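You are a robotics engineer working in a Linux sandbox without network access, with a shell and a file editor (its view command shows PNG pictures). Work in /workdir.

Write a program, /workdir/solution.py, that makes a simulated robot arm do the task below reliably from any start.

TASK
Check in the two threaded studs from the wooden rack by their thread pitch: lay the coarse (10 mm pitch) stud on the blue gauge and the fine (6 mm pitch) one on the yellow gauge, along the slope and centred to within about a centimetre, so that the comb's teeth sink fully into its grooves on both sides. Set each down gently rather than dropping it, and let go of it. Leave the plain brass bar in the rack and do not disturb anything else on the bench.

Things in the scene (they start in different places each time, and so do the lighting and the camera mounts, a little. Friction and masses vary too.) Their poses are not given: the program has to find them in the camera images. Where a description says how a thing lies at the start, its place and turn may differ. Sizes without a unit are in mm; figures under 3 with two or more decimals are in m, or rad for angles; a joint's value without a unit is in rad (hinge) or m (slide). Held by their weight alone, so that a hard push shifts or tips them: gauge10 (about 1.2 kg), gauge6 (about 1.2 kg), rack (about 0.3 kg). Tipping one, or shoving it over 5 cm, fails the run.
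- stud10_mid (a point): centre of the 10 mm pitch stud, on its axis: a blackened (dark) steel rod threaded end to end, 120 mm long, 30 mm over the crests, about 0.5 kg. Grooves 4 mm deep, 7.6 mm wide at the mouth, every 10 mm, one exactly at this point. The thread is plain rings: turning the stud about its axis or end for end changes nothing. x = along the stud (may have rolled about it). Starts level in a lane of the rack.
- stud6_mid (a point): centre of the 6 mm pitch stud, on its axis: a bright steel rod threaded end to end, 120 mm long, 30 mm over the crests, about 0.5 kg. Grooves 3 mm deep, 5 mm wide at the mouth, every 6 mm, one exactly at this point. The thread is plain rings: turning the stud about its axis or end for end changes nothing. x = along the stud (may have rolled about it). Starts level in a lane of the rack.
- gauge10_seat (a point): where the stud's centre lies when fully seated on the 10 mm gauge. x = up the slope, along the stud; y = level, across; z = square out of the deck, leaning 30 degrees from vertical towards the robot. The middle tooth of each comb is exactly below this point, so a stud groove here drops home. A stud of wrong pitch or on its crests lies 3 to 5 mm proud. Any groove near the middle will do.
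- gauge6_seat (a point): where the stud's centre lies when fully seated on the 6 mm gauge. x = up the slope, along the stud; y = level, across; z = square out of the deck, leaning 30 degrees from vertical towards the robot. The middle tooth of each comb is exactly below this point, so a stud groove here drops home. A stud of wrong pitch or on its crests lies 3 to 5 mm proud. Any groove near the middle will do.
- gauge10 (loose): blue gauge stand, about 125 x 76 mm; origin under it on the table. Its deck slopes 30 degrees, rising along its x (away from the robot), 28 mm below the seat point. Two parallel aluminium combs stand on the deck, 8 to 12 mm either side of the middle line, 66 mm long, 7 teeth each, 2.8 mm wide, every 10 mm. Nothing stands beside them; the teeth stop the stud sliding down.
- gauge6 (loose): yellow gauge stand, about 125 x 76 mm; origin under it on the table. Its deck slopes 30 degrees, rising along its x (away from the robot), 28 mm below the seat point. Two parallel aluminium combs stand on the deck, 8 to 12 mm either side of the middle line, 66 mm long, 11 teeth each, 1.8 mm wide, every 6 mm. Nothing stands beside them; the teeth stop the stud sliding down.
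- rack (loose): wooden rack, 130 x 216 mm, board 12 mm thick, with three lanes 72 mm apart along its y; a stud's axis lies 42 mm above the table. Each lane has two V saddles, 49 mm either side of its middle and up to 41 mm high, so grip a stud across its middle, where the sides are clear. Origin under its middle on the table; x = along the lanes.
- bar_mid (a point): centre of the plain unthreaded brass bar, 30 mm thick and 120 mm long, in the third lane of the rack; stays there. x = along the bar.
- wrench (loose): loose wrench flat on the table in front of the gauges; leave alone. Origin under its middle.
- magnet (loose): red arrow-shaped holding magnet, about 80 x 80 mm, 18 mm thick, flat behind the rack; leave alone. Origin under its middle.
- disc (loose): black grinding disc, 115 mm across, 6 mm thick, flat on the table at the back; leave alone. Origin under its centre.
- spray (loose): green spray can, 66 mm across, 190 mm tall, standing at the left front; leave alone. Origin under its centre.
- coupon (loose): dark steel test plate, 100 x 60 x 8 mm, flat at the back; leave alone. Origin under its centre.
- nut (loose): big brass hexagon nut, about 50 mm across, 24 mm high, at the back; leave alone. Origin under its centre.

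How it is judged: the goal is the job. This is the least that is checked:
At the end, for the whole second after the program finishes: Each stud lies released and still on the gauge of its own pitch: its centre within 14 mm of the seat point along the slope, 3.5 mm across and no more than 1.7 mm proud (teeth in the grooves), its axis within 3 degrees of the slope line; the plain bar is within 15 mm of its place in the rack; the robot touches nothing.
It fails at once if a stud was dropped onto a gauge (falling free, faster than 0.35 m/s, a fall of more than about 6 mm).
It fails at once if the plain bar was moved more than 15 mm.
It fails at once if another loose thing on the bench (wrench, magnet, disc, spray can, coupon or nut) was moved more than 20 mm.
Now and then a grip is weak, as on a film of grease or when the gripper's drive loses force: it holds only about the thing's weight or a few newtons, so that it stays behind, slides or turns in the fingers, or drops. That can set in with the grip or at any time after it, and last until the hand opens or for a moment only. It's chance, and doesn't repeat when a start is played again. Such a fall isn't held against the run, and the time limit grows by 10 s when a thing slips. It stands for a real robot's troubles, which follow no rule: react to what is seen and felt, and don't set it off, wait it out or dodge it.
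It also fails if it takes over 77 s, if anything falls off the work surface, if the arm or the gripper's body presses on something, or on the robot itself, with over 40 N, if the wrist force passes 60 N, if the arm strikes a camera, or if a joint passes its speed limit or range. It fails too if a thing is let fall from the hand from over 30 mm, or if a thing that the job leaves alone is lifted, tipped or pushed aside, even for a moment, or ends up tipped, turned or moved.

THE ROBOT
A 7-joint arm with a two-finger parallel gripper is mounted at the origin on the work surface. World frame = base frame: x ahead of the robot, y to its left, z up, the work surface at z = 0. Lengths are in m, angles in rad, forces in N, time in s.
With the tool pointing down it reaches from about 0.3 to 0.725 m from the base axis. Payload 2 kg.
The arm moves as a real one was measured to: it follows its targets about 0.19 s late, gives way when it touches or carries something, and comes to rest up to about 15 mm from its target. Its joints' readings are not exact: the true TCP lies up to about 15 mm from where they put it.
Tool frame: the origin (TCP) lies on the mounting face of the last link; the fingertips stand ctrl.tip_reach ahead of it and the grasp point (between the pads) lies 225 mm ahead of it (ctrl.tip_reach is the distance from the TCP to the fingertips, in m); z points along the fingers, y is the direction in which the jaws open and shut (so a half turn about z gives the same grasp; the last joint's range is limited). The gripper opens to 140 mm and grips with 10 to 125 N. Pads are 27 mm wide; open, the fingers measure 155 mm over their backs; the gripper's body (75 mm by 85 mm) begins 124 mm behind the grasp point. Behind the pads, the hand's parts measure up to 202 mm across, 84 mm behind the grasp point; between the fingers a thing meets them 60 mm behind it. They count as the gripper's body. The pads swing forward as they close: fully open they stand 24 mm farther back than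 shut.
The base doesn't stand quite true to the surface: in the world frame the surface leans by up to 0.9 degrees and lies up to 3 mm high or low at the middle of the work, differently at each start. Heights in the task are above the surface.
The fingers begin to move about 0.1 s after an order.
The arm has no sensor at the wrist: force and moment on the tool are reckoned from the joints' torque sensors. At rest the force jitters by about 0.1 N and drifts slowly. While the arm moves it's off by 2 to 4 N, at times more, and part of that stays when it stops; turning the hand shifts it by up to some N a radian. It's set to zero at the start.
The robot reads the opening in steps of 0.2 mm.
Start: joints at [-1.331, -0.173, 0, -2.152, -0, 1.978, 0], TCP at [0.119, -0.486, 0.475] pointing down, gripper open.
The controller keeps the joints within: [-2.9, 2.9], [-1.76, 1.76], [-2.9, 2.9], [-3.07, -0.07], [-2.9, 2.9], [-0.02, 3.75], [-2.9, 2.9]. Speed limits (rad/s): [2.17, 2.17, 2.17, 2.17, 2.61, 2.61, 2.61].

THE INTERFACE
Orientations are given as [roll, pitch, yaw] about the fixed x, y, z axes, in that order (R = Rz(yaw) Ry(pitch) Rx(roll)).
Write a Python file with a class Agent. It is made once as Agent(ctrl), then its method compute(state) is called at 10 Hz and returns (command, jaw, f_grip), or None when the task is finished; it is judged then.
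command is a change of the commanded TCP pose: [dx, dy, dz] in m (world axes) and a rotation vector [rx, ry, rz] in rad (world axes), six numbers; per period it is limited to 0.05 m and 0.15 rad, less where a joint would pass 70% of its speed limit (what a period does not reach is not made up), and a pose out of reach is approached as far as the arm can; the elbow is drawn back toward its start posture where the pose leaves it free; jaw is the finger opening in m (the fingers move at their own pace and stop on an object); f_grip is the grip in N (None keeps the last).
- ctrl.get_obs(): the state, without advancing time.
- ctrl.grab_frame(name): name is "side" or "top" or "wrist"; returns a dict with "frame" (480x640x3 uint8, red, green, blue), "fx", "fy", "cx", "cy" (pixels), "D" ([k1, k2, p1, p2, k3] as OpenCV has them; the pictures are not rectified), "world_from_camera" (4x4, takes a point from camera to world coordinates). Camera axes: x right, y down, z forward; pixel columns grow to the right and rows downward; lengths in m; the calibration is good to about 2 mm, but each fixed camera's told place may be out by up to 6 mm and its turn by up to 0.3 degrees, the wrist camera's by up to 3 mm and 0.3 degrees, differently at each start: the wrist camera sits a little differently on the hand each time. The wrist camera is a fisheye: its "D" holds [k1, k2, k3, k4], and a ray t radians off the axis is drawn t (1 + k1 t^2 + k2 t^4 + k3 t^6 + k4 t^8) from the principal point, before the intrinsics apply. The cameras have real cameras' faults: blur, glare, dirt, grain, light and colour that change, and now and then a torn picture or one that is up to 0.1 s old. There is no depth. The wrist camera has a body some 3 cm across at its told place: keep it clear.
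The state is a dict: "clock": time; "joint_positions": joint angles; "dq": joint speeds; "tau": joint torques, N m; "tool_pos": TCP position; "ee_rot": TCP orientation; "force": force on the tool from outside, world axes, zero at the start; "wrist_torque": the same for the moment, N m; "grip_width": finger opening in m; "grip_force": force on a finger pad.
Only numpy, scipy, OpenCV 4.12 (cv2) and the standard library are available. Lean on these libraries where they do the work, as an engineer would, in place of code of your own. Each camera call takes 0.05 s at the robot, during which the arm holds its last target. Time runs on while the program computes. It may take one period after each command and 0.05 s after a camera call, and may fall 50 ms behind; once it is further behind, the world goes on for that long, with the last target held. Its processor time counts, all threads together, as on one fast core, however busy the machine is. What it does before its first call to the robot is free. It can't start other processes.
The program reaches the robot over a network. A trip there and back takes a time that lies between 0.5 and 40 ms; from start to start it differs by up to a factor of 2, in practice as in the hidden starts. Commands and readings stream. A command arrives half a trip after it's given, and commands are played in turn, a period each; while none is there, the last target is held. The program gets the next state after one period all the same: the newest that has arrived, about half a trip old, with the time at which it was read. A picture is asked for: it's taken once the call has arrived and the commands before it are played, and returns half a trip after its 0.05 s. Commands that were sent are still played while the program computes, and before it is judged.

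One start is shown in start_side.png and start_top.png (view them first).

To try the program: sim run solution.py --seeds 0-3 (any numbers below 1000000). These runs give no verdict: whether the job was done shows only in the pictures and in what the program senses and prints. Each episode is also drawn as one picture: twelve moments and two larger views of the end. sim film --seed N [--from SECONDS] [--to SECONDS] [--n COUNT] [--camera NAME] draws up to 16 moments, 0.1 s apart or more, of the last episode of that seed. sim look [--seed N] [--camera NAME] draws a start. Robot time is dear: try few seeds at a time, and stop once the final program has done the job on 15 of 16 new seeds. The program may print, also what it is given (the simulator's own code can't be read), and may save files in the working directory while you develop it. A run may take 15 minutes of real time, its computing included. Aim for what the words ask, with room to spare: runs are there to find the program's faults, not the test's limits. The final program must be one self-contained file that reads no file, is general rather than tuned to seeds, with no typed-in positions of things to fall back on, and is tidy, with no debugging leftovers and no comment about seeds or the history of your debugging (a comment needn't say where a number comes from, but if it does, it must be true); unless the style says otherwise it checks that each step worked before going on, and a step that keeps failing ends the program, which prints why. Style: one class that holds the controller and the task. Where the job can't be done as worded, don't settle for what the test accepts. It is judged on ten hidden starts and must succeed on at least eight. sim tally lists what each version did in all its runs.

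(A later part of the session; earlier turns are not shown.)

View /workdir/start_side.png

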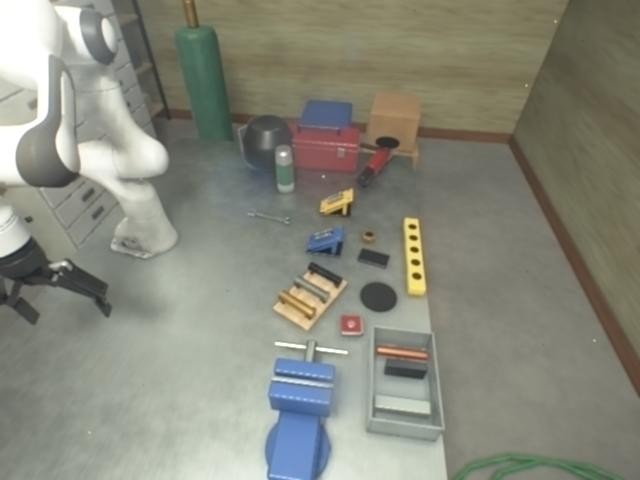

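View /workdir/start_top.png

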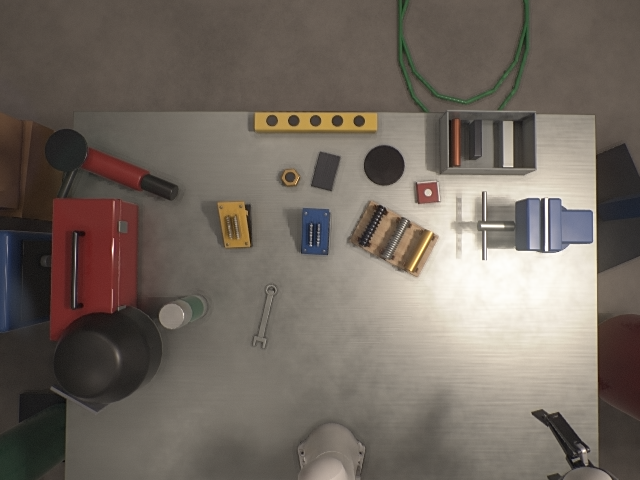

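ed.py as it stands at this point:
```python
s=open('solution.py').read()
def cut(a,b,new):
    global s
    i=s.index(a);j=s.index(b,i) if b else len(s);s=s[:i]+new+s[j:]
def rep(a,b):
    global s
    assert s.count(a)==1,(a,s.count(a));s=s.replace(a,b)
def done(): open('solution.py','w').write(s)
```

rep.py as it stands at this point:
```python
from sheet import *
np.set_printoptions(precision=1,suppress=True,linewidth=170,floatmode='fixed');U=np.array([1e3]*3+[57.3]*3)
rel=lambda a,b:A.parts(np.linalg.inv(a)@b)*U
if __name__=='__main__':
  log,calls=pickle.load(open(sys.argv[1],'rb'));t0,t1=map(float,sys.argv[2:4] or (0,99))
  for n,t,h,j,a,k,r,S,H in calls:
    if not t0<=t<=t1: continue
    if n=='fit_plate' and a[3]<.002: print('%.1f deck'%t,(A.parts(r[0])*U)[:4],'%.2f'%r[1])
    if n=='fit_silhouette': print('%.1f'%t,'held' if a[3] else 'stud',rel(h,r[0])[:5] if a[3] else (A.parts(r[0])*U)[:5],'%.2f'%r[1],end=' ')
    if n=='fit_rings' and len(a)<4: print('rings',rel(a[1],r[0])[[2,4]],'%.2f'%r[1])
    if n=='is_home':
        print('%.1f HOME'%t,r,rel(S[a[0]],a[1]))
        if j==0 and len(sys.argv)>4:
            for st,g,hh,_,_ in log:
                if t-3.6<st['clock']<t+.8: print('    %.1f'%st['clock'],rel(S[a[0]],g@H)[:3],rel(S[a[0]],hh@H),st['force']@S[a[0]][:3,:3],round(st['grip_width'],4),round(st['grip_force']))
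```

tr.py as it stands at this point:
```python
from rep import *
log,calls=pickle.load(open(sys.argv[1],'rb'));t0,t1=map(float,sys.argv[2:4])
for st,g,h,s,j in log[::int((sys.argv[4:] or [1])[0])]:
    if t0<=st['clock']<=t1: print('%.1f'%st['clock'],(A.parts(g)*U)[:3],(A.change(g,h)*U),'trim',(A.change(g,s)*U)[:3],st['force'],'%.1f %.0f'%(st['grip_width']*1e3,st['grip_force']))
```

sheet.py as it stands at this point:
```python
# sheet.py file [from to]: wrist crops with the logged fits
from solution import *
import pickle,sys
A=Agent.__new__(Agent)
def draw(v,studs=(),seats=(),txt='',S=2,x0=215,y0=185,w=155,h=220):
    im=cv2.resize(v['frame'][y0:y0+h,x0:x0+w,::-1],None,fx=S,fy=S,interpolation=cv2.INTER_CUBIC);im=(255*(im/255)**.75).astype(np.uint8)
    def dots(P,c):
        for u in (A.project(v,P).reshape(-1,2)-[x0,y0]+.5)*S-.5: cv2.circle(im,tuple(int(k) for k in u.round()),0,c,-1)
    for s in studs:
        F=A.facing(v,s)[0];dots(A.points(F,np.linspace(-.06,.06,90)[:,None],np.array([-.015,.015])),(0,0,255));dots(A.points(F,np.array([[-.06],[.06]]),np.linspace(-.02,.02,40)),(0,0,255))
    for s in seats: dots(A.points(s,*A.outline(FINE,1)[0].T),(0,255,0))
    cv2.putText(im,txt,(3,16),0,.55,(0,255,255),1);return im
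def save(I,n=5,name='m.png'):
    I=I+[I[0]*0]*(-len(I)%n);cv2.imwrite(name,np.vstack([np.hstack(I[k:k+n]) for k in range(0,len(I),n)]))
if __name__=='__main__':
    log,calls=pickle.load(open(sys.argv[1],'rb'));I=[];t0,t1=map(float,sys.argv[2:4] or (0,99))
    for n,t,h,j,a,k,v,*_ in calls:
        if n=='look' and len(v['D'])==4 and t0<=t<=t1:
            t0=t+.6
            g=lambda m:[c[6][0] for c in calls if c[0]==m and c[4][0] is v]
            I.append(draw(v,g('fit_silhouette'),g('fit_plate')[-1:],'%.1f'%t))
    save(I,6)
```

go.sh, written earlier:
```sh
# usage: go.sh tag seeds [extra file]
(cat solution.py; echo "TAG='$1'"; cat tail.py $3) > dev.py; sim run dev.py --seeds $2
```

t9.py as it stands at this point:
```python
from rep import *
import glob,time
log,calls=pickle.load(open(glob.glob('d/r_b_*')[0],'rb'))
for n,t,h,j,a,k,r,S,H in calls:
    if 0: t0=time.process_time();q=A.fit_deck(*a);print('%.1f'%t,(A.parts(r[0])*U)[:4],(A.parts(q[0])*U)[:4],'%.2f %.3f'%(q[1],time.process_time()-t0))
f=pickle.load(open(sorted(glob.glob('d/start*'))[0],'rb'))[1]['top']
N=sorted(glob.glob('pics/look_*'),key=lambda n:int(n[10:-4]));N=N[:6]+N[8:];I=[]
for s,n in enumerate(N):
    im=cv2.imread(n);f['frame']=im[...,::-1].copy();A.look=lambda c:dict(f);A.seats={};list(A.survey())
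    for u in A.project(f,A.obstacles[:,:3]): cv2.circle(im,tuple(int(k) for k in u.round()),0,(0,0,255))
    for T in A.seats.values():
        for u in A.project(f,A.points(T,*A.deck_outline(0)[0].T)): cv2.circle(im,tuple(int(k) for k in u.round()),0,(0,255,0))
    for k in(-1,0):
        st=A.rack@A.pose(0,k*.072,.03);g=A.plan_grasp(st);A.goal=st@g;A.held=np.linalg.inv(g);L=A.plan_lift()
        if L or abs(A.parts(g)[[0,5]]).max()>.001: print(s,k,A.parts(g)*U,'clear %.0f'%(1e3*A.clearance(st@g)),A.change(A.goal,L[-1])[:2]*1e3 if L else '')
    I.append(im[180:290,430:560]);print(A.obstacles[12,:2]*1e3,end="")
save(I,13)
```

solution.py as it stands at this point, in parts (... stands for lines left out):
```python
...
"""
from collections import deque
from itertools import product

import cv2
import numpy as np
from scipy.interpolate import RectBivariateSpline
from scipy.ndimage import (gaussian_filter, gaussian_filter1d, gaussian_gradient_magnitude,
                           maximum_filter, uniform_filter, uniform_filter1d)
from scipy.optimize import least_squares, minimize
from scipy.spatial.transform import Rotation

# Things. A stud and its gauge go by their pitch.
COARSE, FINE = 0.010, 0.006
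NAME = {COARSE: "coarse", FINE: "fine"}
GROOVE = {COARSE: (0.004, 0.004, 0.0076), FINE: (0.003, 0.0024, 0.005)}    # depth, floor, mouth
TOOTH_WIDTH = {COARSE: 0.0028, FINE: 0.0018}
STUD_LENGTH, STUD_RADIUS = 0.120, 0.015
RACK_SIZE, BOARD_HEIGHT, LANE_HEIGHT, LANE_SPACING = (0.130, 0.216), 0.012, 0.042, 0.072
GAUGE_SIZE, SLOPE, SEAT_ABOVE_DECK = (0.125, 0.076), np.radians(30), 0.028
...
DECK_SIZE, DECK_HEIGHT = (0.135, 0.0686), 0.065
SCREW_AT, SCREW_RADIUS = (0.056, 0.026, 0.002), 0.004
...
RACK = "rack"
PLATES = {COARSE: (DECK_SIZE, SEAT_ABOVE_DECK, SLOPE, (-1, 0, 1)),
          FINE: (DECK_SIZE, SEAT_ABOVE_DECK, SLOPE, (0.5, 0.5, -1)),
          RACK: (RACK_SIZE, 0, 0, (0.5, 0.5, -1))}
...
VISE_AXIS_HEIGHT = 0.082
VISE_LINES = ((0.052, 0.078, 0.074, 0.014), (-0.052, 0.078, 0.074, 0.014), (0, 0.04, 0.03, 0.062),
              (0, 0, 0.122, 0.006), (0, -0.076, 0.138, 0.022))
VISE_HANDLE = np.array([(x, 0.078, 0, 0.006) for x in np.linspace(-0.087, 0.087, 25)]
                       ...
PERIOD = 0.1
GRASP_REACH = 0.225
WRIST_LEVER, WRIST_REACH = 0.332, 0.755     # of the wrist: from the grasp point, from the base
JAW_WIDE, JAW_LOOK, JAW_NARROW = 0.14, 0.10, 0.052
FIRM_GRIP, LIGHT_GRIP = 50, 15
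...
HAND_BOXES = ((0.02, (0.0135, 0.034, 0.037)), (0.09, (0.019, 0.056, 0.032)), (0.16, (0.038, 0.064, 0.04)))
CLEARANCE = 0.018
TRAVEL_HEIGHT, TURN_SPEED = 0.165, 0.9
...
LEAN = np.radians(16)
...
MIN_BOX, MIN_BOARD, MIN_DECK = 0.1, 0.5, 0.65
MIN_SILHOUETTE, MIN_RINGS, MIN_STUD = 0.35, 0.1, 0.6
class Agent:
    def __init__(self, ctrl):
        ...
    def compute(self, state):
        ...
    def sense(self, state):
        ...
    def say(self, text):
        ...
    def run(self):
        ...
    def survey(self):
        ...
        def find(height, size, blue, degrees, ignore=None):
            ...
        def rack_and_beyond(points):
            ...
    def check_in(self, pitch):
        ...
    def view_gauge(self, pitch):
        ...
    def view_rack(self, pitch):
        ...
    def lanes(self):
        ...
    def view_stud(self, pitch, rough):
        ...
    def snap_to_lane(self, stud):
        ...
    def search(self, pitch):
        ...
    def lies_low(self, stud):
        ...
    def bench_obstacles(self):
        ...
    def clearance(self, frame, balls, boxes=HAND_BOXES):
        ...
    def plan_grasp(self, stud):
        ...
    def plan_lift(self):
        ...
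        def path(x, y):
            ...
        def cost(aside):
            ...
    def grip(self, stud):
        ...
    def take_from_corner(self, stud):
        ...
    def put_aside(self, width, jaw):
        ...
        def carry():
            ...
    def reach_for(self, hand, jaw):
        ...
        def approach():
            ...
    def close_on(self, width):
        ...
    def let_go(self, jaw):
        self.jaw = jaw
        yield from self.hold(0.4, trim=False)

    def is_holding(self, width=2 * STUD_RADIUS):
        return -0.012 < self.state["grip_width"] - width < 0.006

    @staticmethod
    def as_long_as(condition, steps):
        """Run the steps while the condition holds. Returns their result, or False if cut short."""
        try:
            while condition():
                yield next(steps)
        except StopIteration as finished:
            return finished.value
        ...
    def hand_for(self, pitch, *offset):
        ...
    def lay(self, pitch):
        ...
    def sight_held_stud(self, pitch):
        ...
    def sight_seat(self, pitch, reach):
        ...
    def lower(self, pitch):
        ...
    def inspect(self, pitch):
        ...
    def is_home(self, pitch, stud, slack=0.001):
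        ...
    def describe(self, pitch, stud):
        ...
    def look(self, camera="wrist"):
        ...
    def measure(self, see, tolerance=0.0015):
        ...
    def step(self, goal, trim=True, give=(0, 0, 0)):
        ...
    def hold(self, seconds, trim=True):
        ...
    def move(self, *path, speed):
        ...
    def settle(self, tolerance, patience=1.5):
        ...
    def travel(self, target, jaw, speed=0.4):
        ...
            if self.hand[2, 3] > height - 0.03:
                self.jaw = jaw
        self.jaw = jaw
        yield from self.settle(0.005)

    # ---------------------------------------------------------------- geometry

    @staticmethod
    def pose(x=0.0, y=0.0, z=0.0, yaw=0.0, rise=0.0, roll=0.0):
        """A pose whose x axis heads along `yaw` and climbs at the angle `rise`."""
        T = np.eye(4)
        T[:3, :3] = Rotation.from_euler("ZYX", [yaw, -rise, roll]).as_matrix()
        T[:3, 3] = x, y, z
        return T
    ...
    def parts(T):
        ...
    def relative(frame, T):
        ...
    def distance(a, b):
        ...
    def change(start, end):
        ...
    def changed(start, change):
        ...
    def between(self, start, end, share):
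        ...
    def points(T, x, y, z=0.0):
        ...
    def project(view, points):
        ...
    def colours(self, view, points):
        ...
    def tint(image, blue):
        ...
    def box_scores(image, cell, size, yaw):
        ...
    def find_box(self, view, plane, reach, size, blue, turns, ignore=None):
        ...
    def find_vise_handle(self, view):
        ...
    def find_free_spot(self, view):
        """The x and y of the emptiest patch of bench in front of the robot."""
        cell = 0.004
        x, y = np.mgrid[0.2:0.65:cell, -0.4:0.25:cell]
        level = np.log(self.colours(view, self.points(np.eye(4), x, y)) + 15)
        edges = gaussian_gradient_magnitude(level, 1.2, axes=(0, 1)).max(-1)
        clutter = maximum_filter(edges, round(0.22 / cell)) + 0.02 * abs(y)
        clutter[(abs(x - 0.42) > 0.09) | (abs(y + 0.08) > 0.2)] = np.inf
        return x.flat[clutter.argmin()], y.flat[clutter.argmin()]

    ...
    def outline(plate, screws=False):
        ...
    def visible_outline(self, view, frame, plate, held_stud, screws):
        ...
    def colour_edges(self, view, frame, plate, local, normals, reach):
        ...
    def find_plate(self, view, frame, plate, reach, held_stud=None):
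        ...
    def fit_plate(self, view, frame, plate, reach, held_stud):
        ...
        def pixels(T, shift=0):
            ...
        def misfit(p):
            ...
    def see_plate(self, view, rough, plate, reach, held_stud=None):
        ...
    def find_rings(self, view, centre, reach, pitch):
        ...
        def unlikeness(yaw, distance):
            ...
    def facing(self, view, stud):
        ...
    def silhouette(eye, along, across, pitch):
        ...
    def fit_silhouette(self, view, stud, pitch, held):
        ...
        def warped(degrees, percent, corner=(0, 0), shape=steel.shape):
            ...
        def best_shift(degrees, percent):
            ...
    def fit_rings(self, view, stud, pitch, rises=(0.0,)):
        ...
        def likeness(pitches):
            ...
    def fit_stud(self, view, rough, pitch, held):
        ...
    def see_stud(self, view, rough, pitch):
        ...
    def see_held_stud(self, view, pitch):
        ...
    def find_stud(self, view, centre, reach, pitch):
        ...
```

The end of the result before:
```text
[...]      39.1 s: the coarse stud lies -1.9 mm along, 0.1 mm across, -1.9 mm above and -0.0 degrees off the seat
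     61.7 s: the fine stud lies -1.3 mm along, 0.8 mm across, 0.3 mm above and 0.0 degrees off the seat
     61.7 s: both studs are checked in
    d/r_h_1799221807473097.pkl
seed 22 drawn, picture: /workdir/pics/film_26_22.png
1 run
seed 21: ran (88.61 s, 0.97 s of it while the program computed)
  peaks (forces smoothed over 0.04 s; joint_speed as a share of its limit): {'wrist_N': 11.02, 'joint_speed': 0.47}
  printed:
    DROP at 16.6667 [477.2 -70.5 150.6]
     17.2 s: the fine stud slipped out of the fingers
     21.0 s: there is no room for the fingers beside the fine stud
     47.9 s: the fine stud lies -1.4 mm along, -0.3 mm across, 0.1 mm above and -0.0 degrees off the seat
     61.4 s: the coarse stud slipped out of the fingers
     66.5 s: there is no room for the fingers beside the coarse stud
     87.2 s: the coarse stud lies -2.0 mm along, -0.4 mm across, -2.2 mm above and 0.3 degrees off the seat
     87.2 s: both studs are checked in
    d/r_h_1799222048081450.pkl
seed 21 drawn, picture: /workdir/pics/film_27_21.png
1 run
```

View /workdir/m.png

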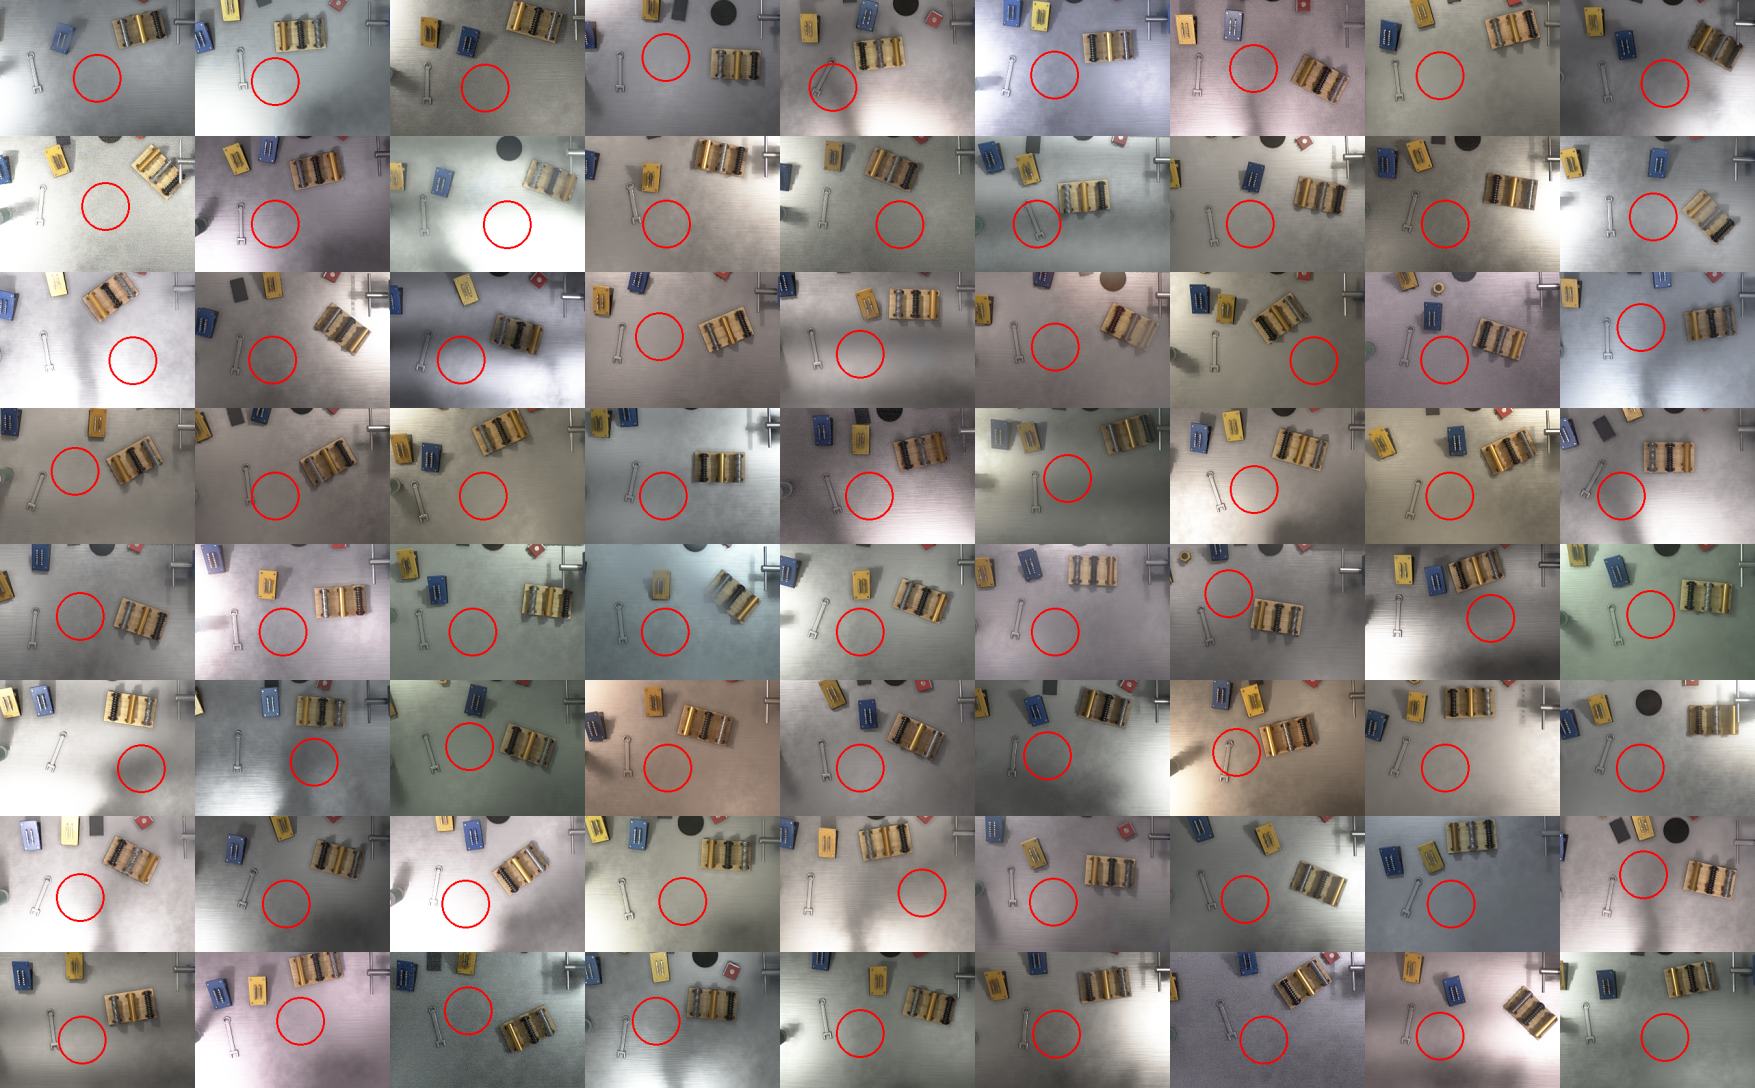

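```bash
cd /workdir; python3 - <<'E'
from ed import *
cut("        clutter = maximum_filter","    @staticmethod\n    def outline(",'''        room = distance_transform_edt(edges < 0.012 + 3 * np.median(edges)) * cell
        score = (np.minimum(room, 0.13) - 0.03 * abs(y)) - ((abs(x - 0.42) > 0.09) | (abs(y + 0.1) > 0.22))
        return x.flat[score.argmax()], y.flat[score.argmax()]

''')
rep("(gaussian_filter, gaussian_filter1d, gaussian_gradient_magnitude,\n                           maximum_filter, uniform","(distance_transform_edt, gaussian_filter, gaussian_filter1d,\n                           gaussian_gradient_magnitude, uniform")
done()
E
python3 - <<'E'
from rep import *
import glob
f=pickle.load(open(sorted(glob.glob('d/start*'))[0],'rb'))[1]['top']
N=sorted(glob.glob('pics/look_*'),key=lambda n:int(n[10:-4]));N=N[:6]+N[8:];I=[]
for n in N[:72]:
    im=cv2.imread(n);f['frame']=im[...,::-1].copy();x,y=A.find_free_spot(f);cv2.circle(im,tuple(int(k) for k in A.project(f,np.array([x,y,0]))),26,(0,0,255),2);I.append(cv2.resize(im[200:410,200:500],None,fx=.5,fy=.5,interpolation=cv2.INTER_AREA))
save(I,9,'m2.png')
E
f=d/r_h_1799222048081450.pkl; python3 rep.py $f 56 80 | grep -v deck; python3 tr.py $f 60 66.6 2; python3 sheet.py $f 55 76
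cat > loose.py <<'E'

class Agent(Agent):
    _c=0
    def sight_held_stud(s,p):
        if not s._c:
            s._c=1;print('LOOSEN',s.state['clock'])
            for j in (.0295,.0305):
                c=s.step(s.goal);yield c[0],j,c[2]
            yield from s.hold(.4)
        return (yield from super().sight_held_stud(p))
E
bash go.sh i 23-24 loose.py
```

View /workdir/m2.png

View /workdir/m.png

```text
56.1 stud [ 488.1 -357.7   57.4   23.5   -0.0] 0.47 rings [-3.6 -0.0] 0.68
62.8 stud [ 486.5 -361.5   54.1   23.8   -0.0] 0.53 rings [-2.5 -0.0] 0.69
63.0 stud [ 486.4 -361.5   54.5   23.5   -0.0] 0.52 rings [-2.5 -0.0] 0.70
rings [30.3 -0.0] 0.60
68.3 stud [ 485.0 -361.5   53.5   23.8   -0.0] 0.49 rings [ 0.0 -0.0] 0.71
70.5 stud [ 486.8 -361.9   54.7   23.8   -0.0] 0.50 rings [-1.2 -0.0] 0.71
70.7 stud [ 486.8 -361.5   53.8   23.8   -0.0] 0.49 rings [-1.2 -0.0] 0.77
78.2 held [ 1.8 -0.1  0.1  0.0 16.1] 0.86 rings [ 1.7 -0.0] 0.50
78.4 held [ 1.8 -0.1  0.4 -0.0 16.1] 0.86 rings [ 0.9 -0.0] 0.50
60.1 [ 488.4 -358.1   49.2] [ 2.0  3.2  0.1  0.7 -0.3  0.2] trim [ 0.5 -4.3 -0.1] [-1.5  1.2  2.2] 51.9 0
60.3 [ 488.4 -358.1   49.2] [ 1.2  2.5 -0.4  0.6 -0.2  0.3] trim [ 0.5 -4.3 -0.1] [-1.1  1.1  1.8] 40.2 0
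60.5 [ 488.4 -358.1   49.2] [ 1.3  1.6 -0.4  0.5 -0.2  0.4] trim [ 0.5 -4.3 -0.1] [-1.5  0.9  1.5] 31.0 0
60.7 [ 488.4 -358.1   49.2] [ 1.5  1.2 -0.1  0.4 -0.3  0.3] trim [ 0.5 -4.3 -0.1] [-1.4  2.7  2.1] 27.0 49
60.9 [ 488.4 -358.1   75.3] [  1.5   1.2 -26.2   0.4  -0.3   0.3] trim [ 0.5 -4.3 -0.1] [-1.5  2.8  2.0] 27.0 49
61.1 [ 489.0 -356.4  126.7] [  1.1  -0.7 -75.9   0.4  -0.2   0.4] trim [ 0.5 -4.3 -0.1] [-2.6  3.2 -4.9] 27.4 38
61.3 [ 496.9 -336.0  163.0] [ -6.5 -22.2 -82.1   0.0   1.0   1.5] trim [ 0.5 -4.3 -0.1] [-1.1  3.4  1.8] 23.5 19
61.5 [ 496.9 -336.0  163.0] [  1.6 -20.5 -20.5  -1.0  -0.6   1.1] trim [ 0.5 -4.3 -0.1] [-2.5 -1.4  2.3] 0.0 0
61.7 [ 496.9 -336.0  163.0] [  5.2 -10.7   4.7  -1.3  -1.4   1.3] trim [ 0.5 -4.3 -0.1] [-1.4  0.2  1.0] 45.3 0
61.9 [ 486.6 -345.7  158.1] [13.1  1.4  6.0 -1.1 -1.5  0.7] trim [ 0.5 -4.3 -0.1] [-1.0  0.5  1.3] 51.9 0
62.1 [ 468.6 -363.0  149.5] [27.0 18.9 11.1 -0.8 -1.8 -0.3] trim [ 0.5 -4.3 -0.1] [-0.8  0.9  1.5] 72.3 0
62.3 [ 461.4 -369.9  146.1] [18.2 16.4  7.5 -0.2 -1.0 -1.1] trim [ 0.5 -4.3 -0.1] [-1.0  1.2  1.6] 100.0 0
62.5 [ 461.4 -369.9  146.1] [ 2.2  2.4  0.4  0.2 -0.4 -1.1] trim [ 0.5 -4.3 -0.1] [-1.7 -0.1 -0.8] 100.0 0
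62.7 [ 461.4 -369.9  146.1] [-0.7  0.1 -1.3  0.3 -0.3 -1.0] trim [ 0.7 -4.3  0.2] [-0.4  0.7  0.1] 100.0 0
63.0 [ 461.4 -369.9  146.1] [-0.7 -0.4 -1.2  0.2 -0.3 -0.8] trim [ 0.7 -4.3  0.2] [-0.9  0.3 -0.5] 100.0 0
63.2 [ 471.2 -366.2  140.6] [-10.6  -4.3   4.3   0.2  -0.2  -0.8] trim [ 0.7 -4.3  0.2] [-1.2  0.4 -0.4] 100.0 0
63.5 [ 490.6 -358.9  129.6] [-27.8  -9.6  14.7   0.2  -0.3  -0.5] trim [ 0.7 -4.3  0.2] [-3.1 -0.1  1.5] 54.7 0
63.6 [ 504.5 -353.7  121.8] [-31.6  -7.3  15.6   0.4  -0.4   0.4] trim [ 0.7 -4.3  0.2] [-3.7 -0.3  0.9] 51.9 0
63.9 [ 505.3 -353.4  121.3] [-16.0   0.2   5.1   0.3  -0.2   0.8] trim [ 0.7 -4.3  0.2] [-2.8  0.4  0.7] 51.9 0
64.0 [ 505.3 -353.4  121.3] [-7.3  1.8 -1.6  0.2 -0.1  0.9] trim [ 0.7 -4.3  0.2] [-3.1  0.7  0.9] 51.9 0
64.2 [ 505.0 -353.6  120.0] [-5.0  0.9  0.0  0.1 -0.2  0.9] trim [ 3.0 -4.8  0.4] [-2.5  1.0  0.8] 51.9 0
64.5 [ 502.5 -354.6  110.7] [-0.9  1.1 10.6 -0.1 -0.4  0.8] trim [ 4.7 -4.9 -0.1] [-1.9  1.8  1.7] 51.9 0
64.7 [ 498.6 -356.4   95.5] [ 2.6  3.0 21.6 -0.0 -0.2  0.4] trim [ 6.0 -5.0 -0.4] [-1.7  0.2  1.4] 51.9 0
64.8 [ 494.0 -358.3   78.2] [ 6.6  4.8 26.8  0.1  0.2  0.1] trim [ 6.6 -5.8 -0.5] [-1.6  1.0  2.4] 51.9 0
65.0 [ 489.8 -360.2   62.4] [10.6  3.2 25.5  0.0  0.3 -0.1] trim [ 5.4 -6.0 -0.1] [-1.9  0.2  1.9] 51.9 0
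65.2 [ 487.0 -361.4   51.7] [ 9.6  1.2 18.1  0.1  0.3 -0.2] trim [ 3.4 -5.7  0.4] [-0.6  0.8  0.6] 51.9 0
65.5 [ 486.4 -361.7   49.2] [ 6.3  0.1  9.0  0.1  0.1 -0.2] trim [ 1.7 -5.2  0.8] [-1.1  3.0  6.0] 51.9 0
65.7 [ 490.2 -360.0   63.8] [ 2.7 -1.5 -5.8  0.1 -0.2 -0.3] trim [ 1.7 -5.2  0.8] [-2.0  3.0  8.6] 51.9 0
65.8 [ 499.0 -356.2   97.3] [ -5.9  -5.4 -39.1   0.0  -0.2  -0.3] trim [ 1.7 -5.2  0.8] [-1.6  1.3  1.4] 51.9 0
66.0 [ 508.9 -351.9  134.7] [-10.7 -12.0 -64.5  -0.4  -0.9  -0.3] trim [ 1.7 -5.2  0.8] [-3.5  0.8 -2.7] 51.9 0
66.2 [ 515.7 -348.9  160.6] [ -8.0 -13.8 -52.5  -0.9  -1.1  -0.4] trim [ 1.7 -5.2  0.8] [-2.9  0.6 -0.0] 51.9 0
66.5 [ 516.7 -348.8  164.6] [ -0.0  -9.4 -18.0  -1.4  -0.7   0.6] trim [ 1.7 -5.2  0.8] [-2.6  1.0  0.5] 51.9 0
seed 23: ran (44.95 s, 0.32 s of it while the program computed)
  peaks (forces smoothed over 0.04 s; joint_speed as a share of its limit): {'wrist_N': 7.23, 'joint_speed': 0.45}
  printed:
    LOOSEN 17.7833
     18.2 s: the fine stud slipped out of the fingers
     21.0 s: the fine stud lies 3.7 mm along, 0.2 mm across, -0.6 mm above and 0.1 degrees off the seat
     43.6 s: the coarse stud lies -2.8 mm along, 0.1 mm across, -1.3 mm above and -0.1 degrees off the seat
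     43.6 s: both studs are checked in
    d/r_i_1799222471834672.pkl
seed 24: stopped at 39.68 s: the program stopped with an error, or used up its computing time (39.68 s, 0.35 s of it while the program computed)
  peaks (forces smoothed over 0.04 s; joint_speed as a share of its limit): {'wrist_N': 9.99, 'joint_speed': 0.51}
  printed:
    Traceback (most recent call last):
      File "/workdir/dev.py", line 944, in compute
        r=super().compute(st);s._log.append((st,s.goal,s.hand,s.sent,s.jaw))
      File "/workdir/dev.py", line 83, in compute
        return next(self.task, None)
      File "/workdir/dev.py", line 102, in run
        yield from self.check_in(pitch)
      File "/workdir/dev.py", line 148, in check_in
        yield from self.take_from_corner(stud)
      File "/workdir/dev.py", line 305, in take_from_corner
        yield from self.put_aside(STUD_LENGTH, JAW_WIDE)
      File "/workdir/dev.py", line 325, in put_aside
        yield from self.as_long_as(lambda: self.is_holding(width), carry())
      File "/workdir/dev.py", line 365, in as_long_as
        yield next(steps)
              ~~~~^^^^^^^
      File "/workdir/dev.py", line 314, in carry
        for command in chain(self.move(down, speed=0.06), self.hold(0.5)):
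                       ^^^^^
    NameError: name 'chain' is not defined
     14.8 s: the coarse stud slipped out of the fingers
    LOOSEN 23.8667
     24.3 s: the coarse stud slipped out of the fingers
     30.4 s: there is no room for the fingers beside the coarse stud
    d/r_i_1799222471921073.pkl
seed 23 drawn, picture: /workdir/pics/film_29_23.png
seed 24 drawn, picture: /workdir/pics/film_29_24.png
2 run
```

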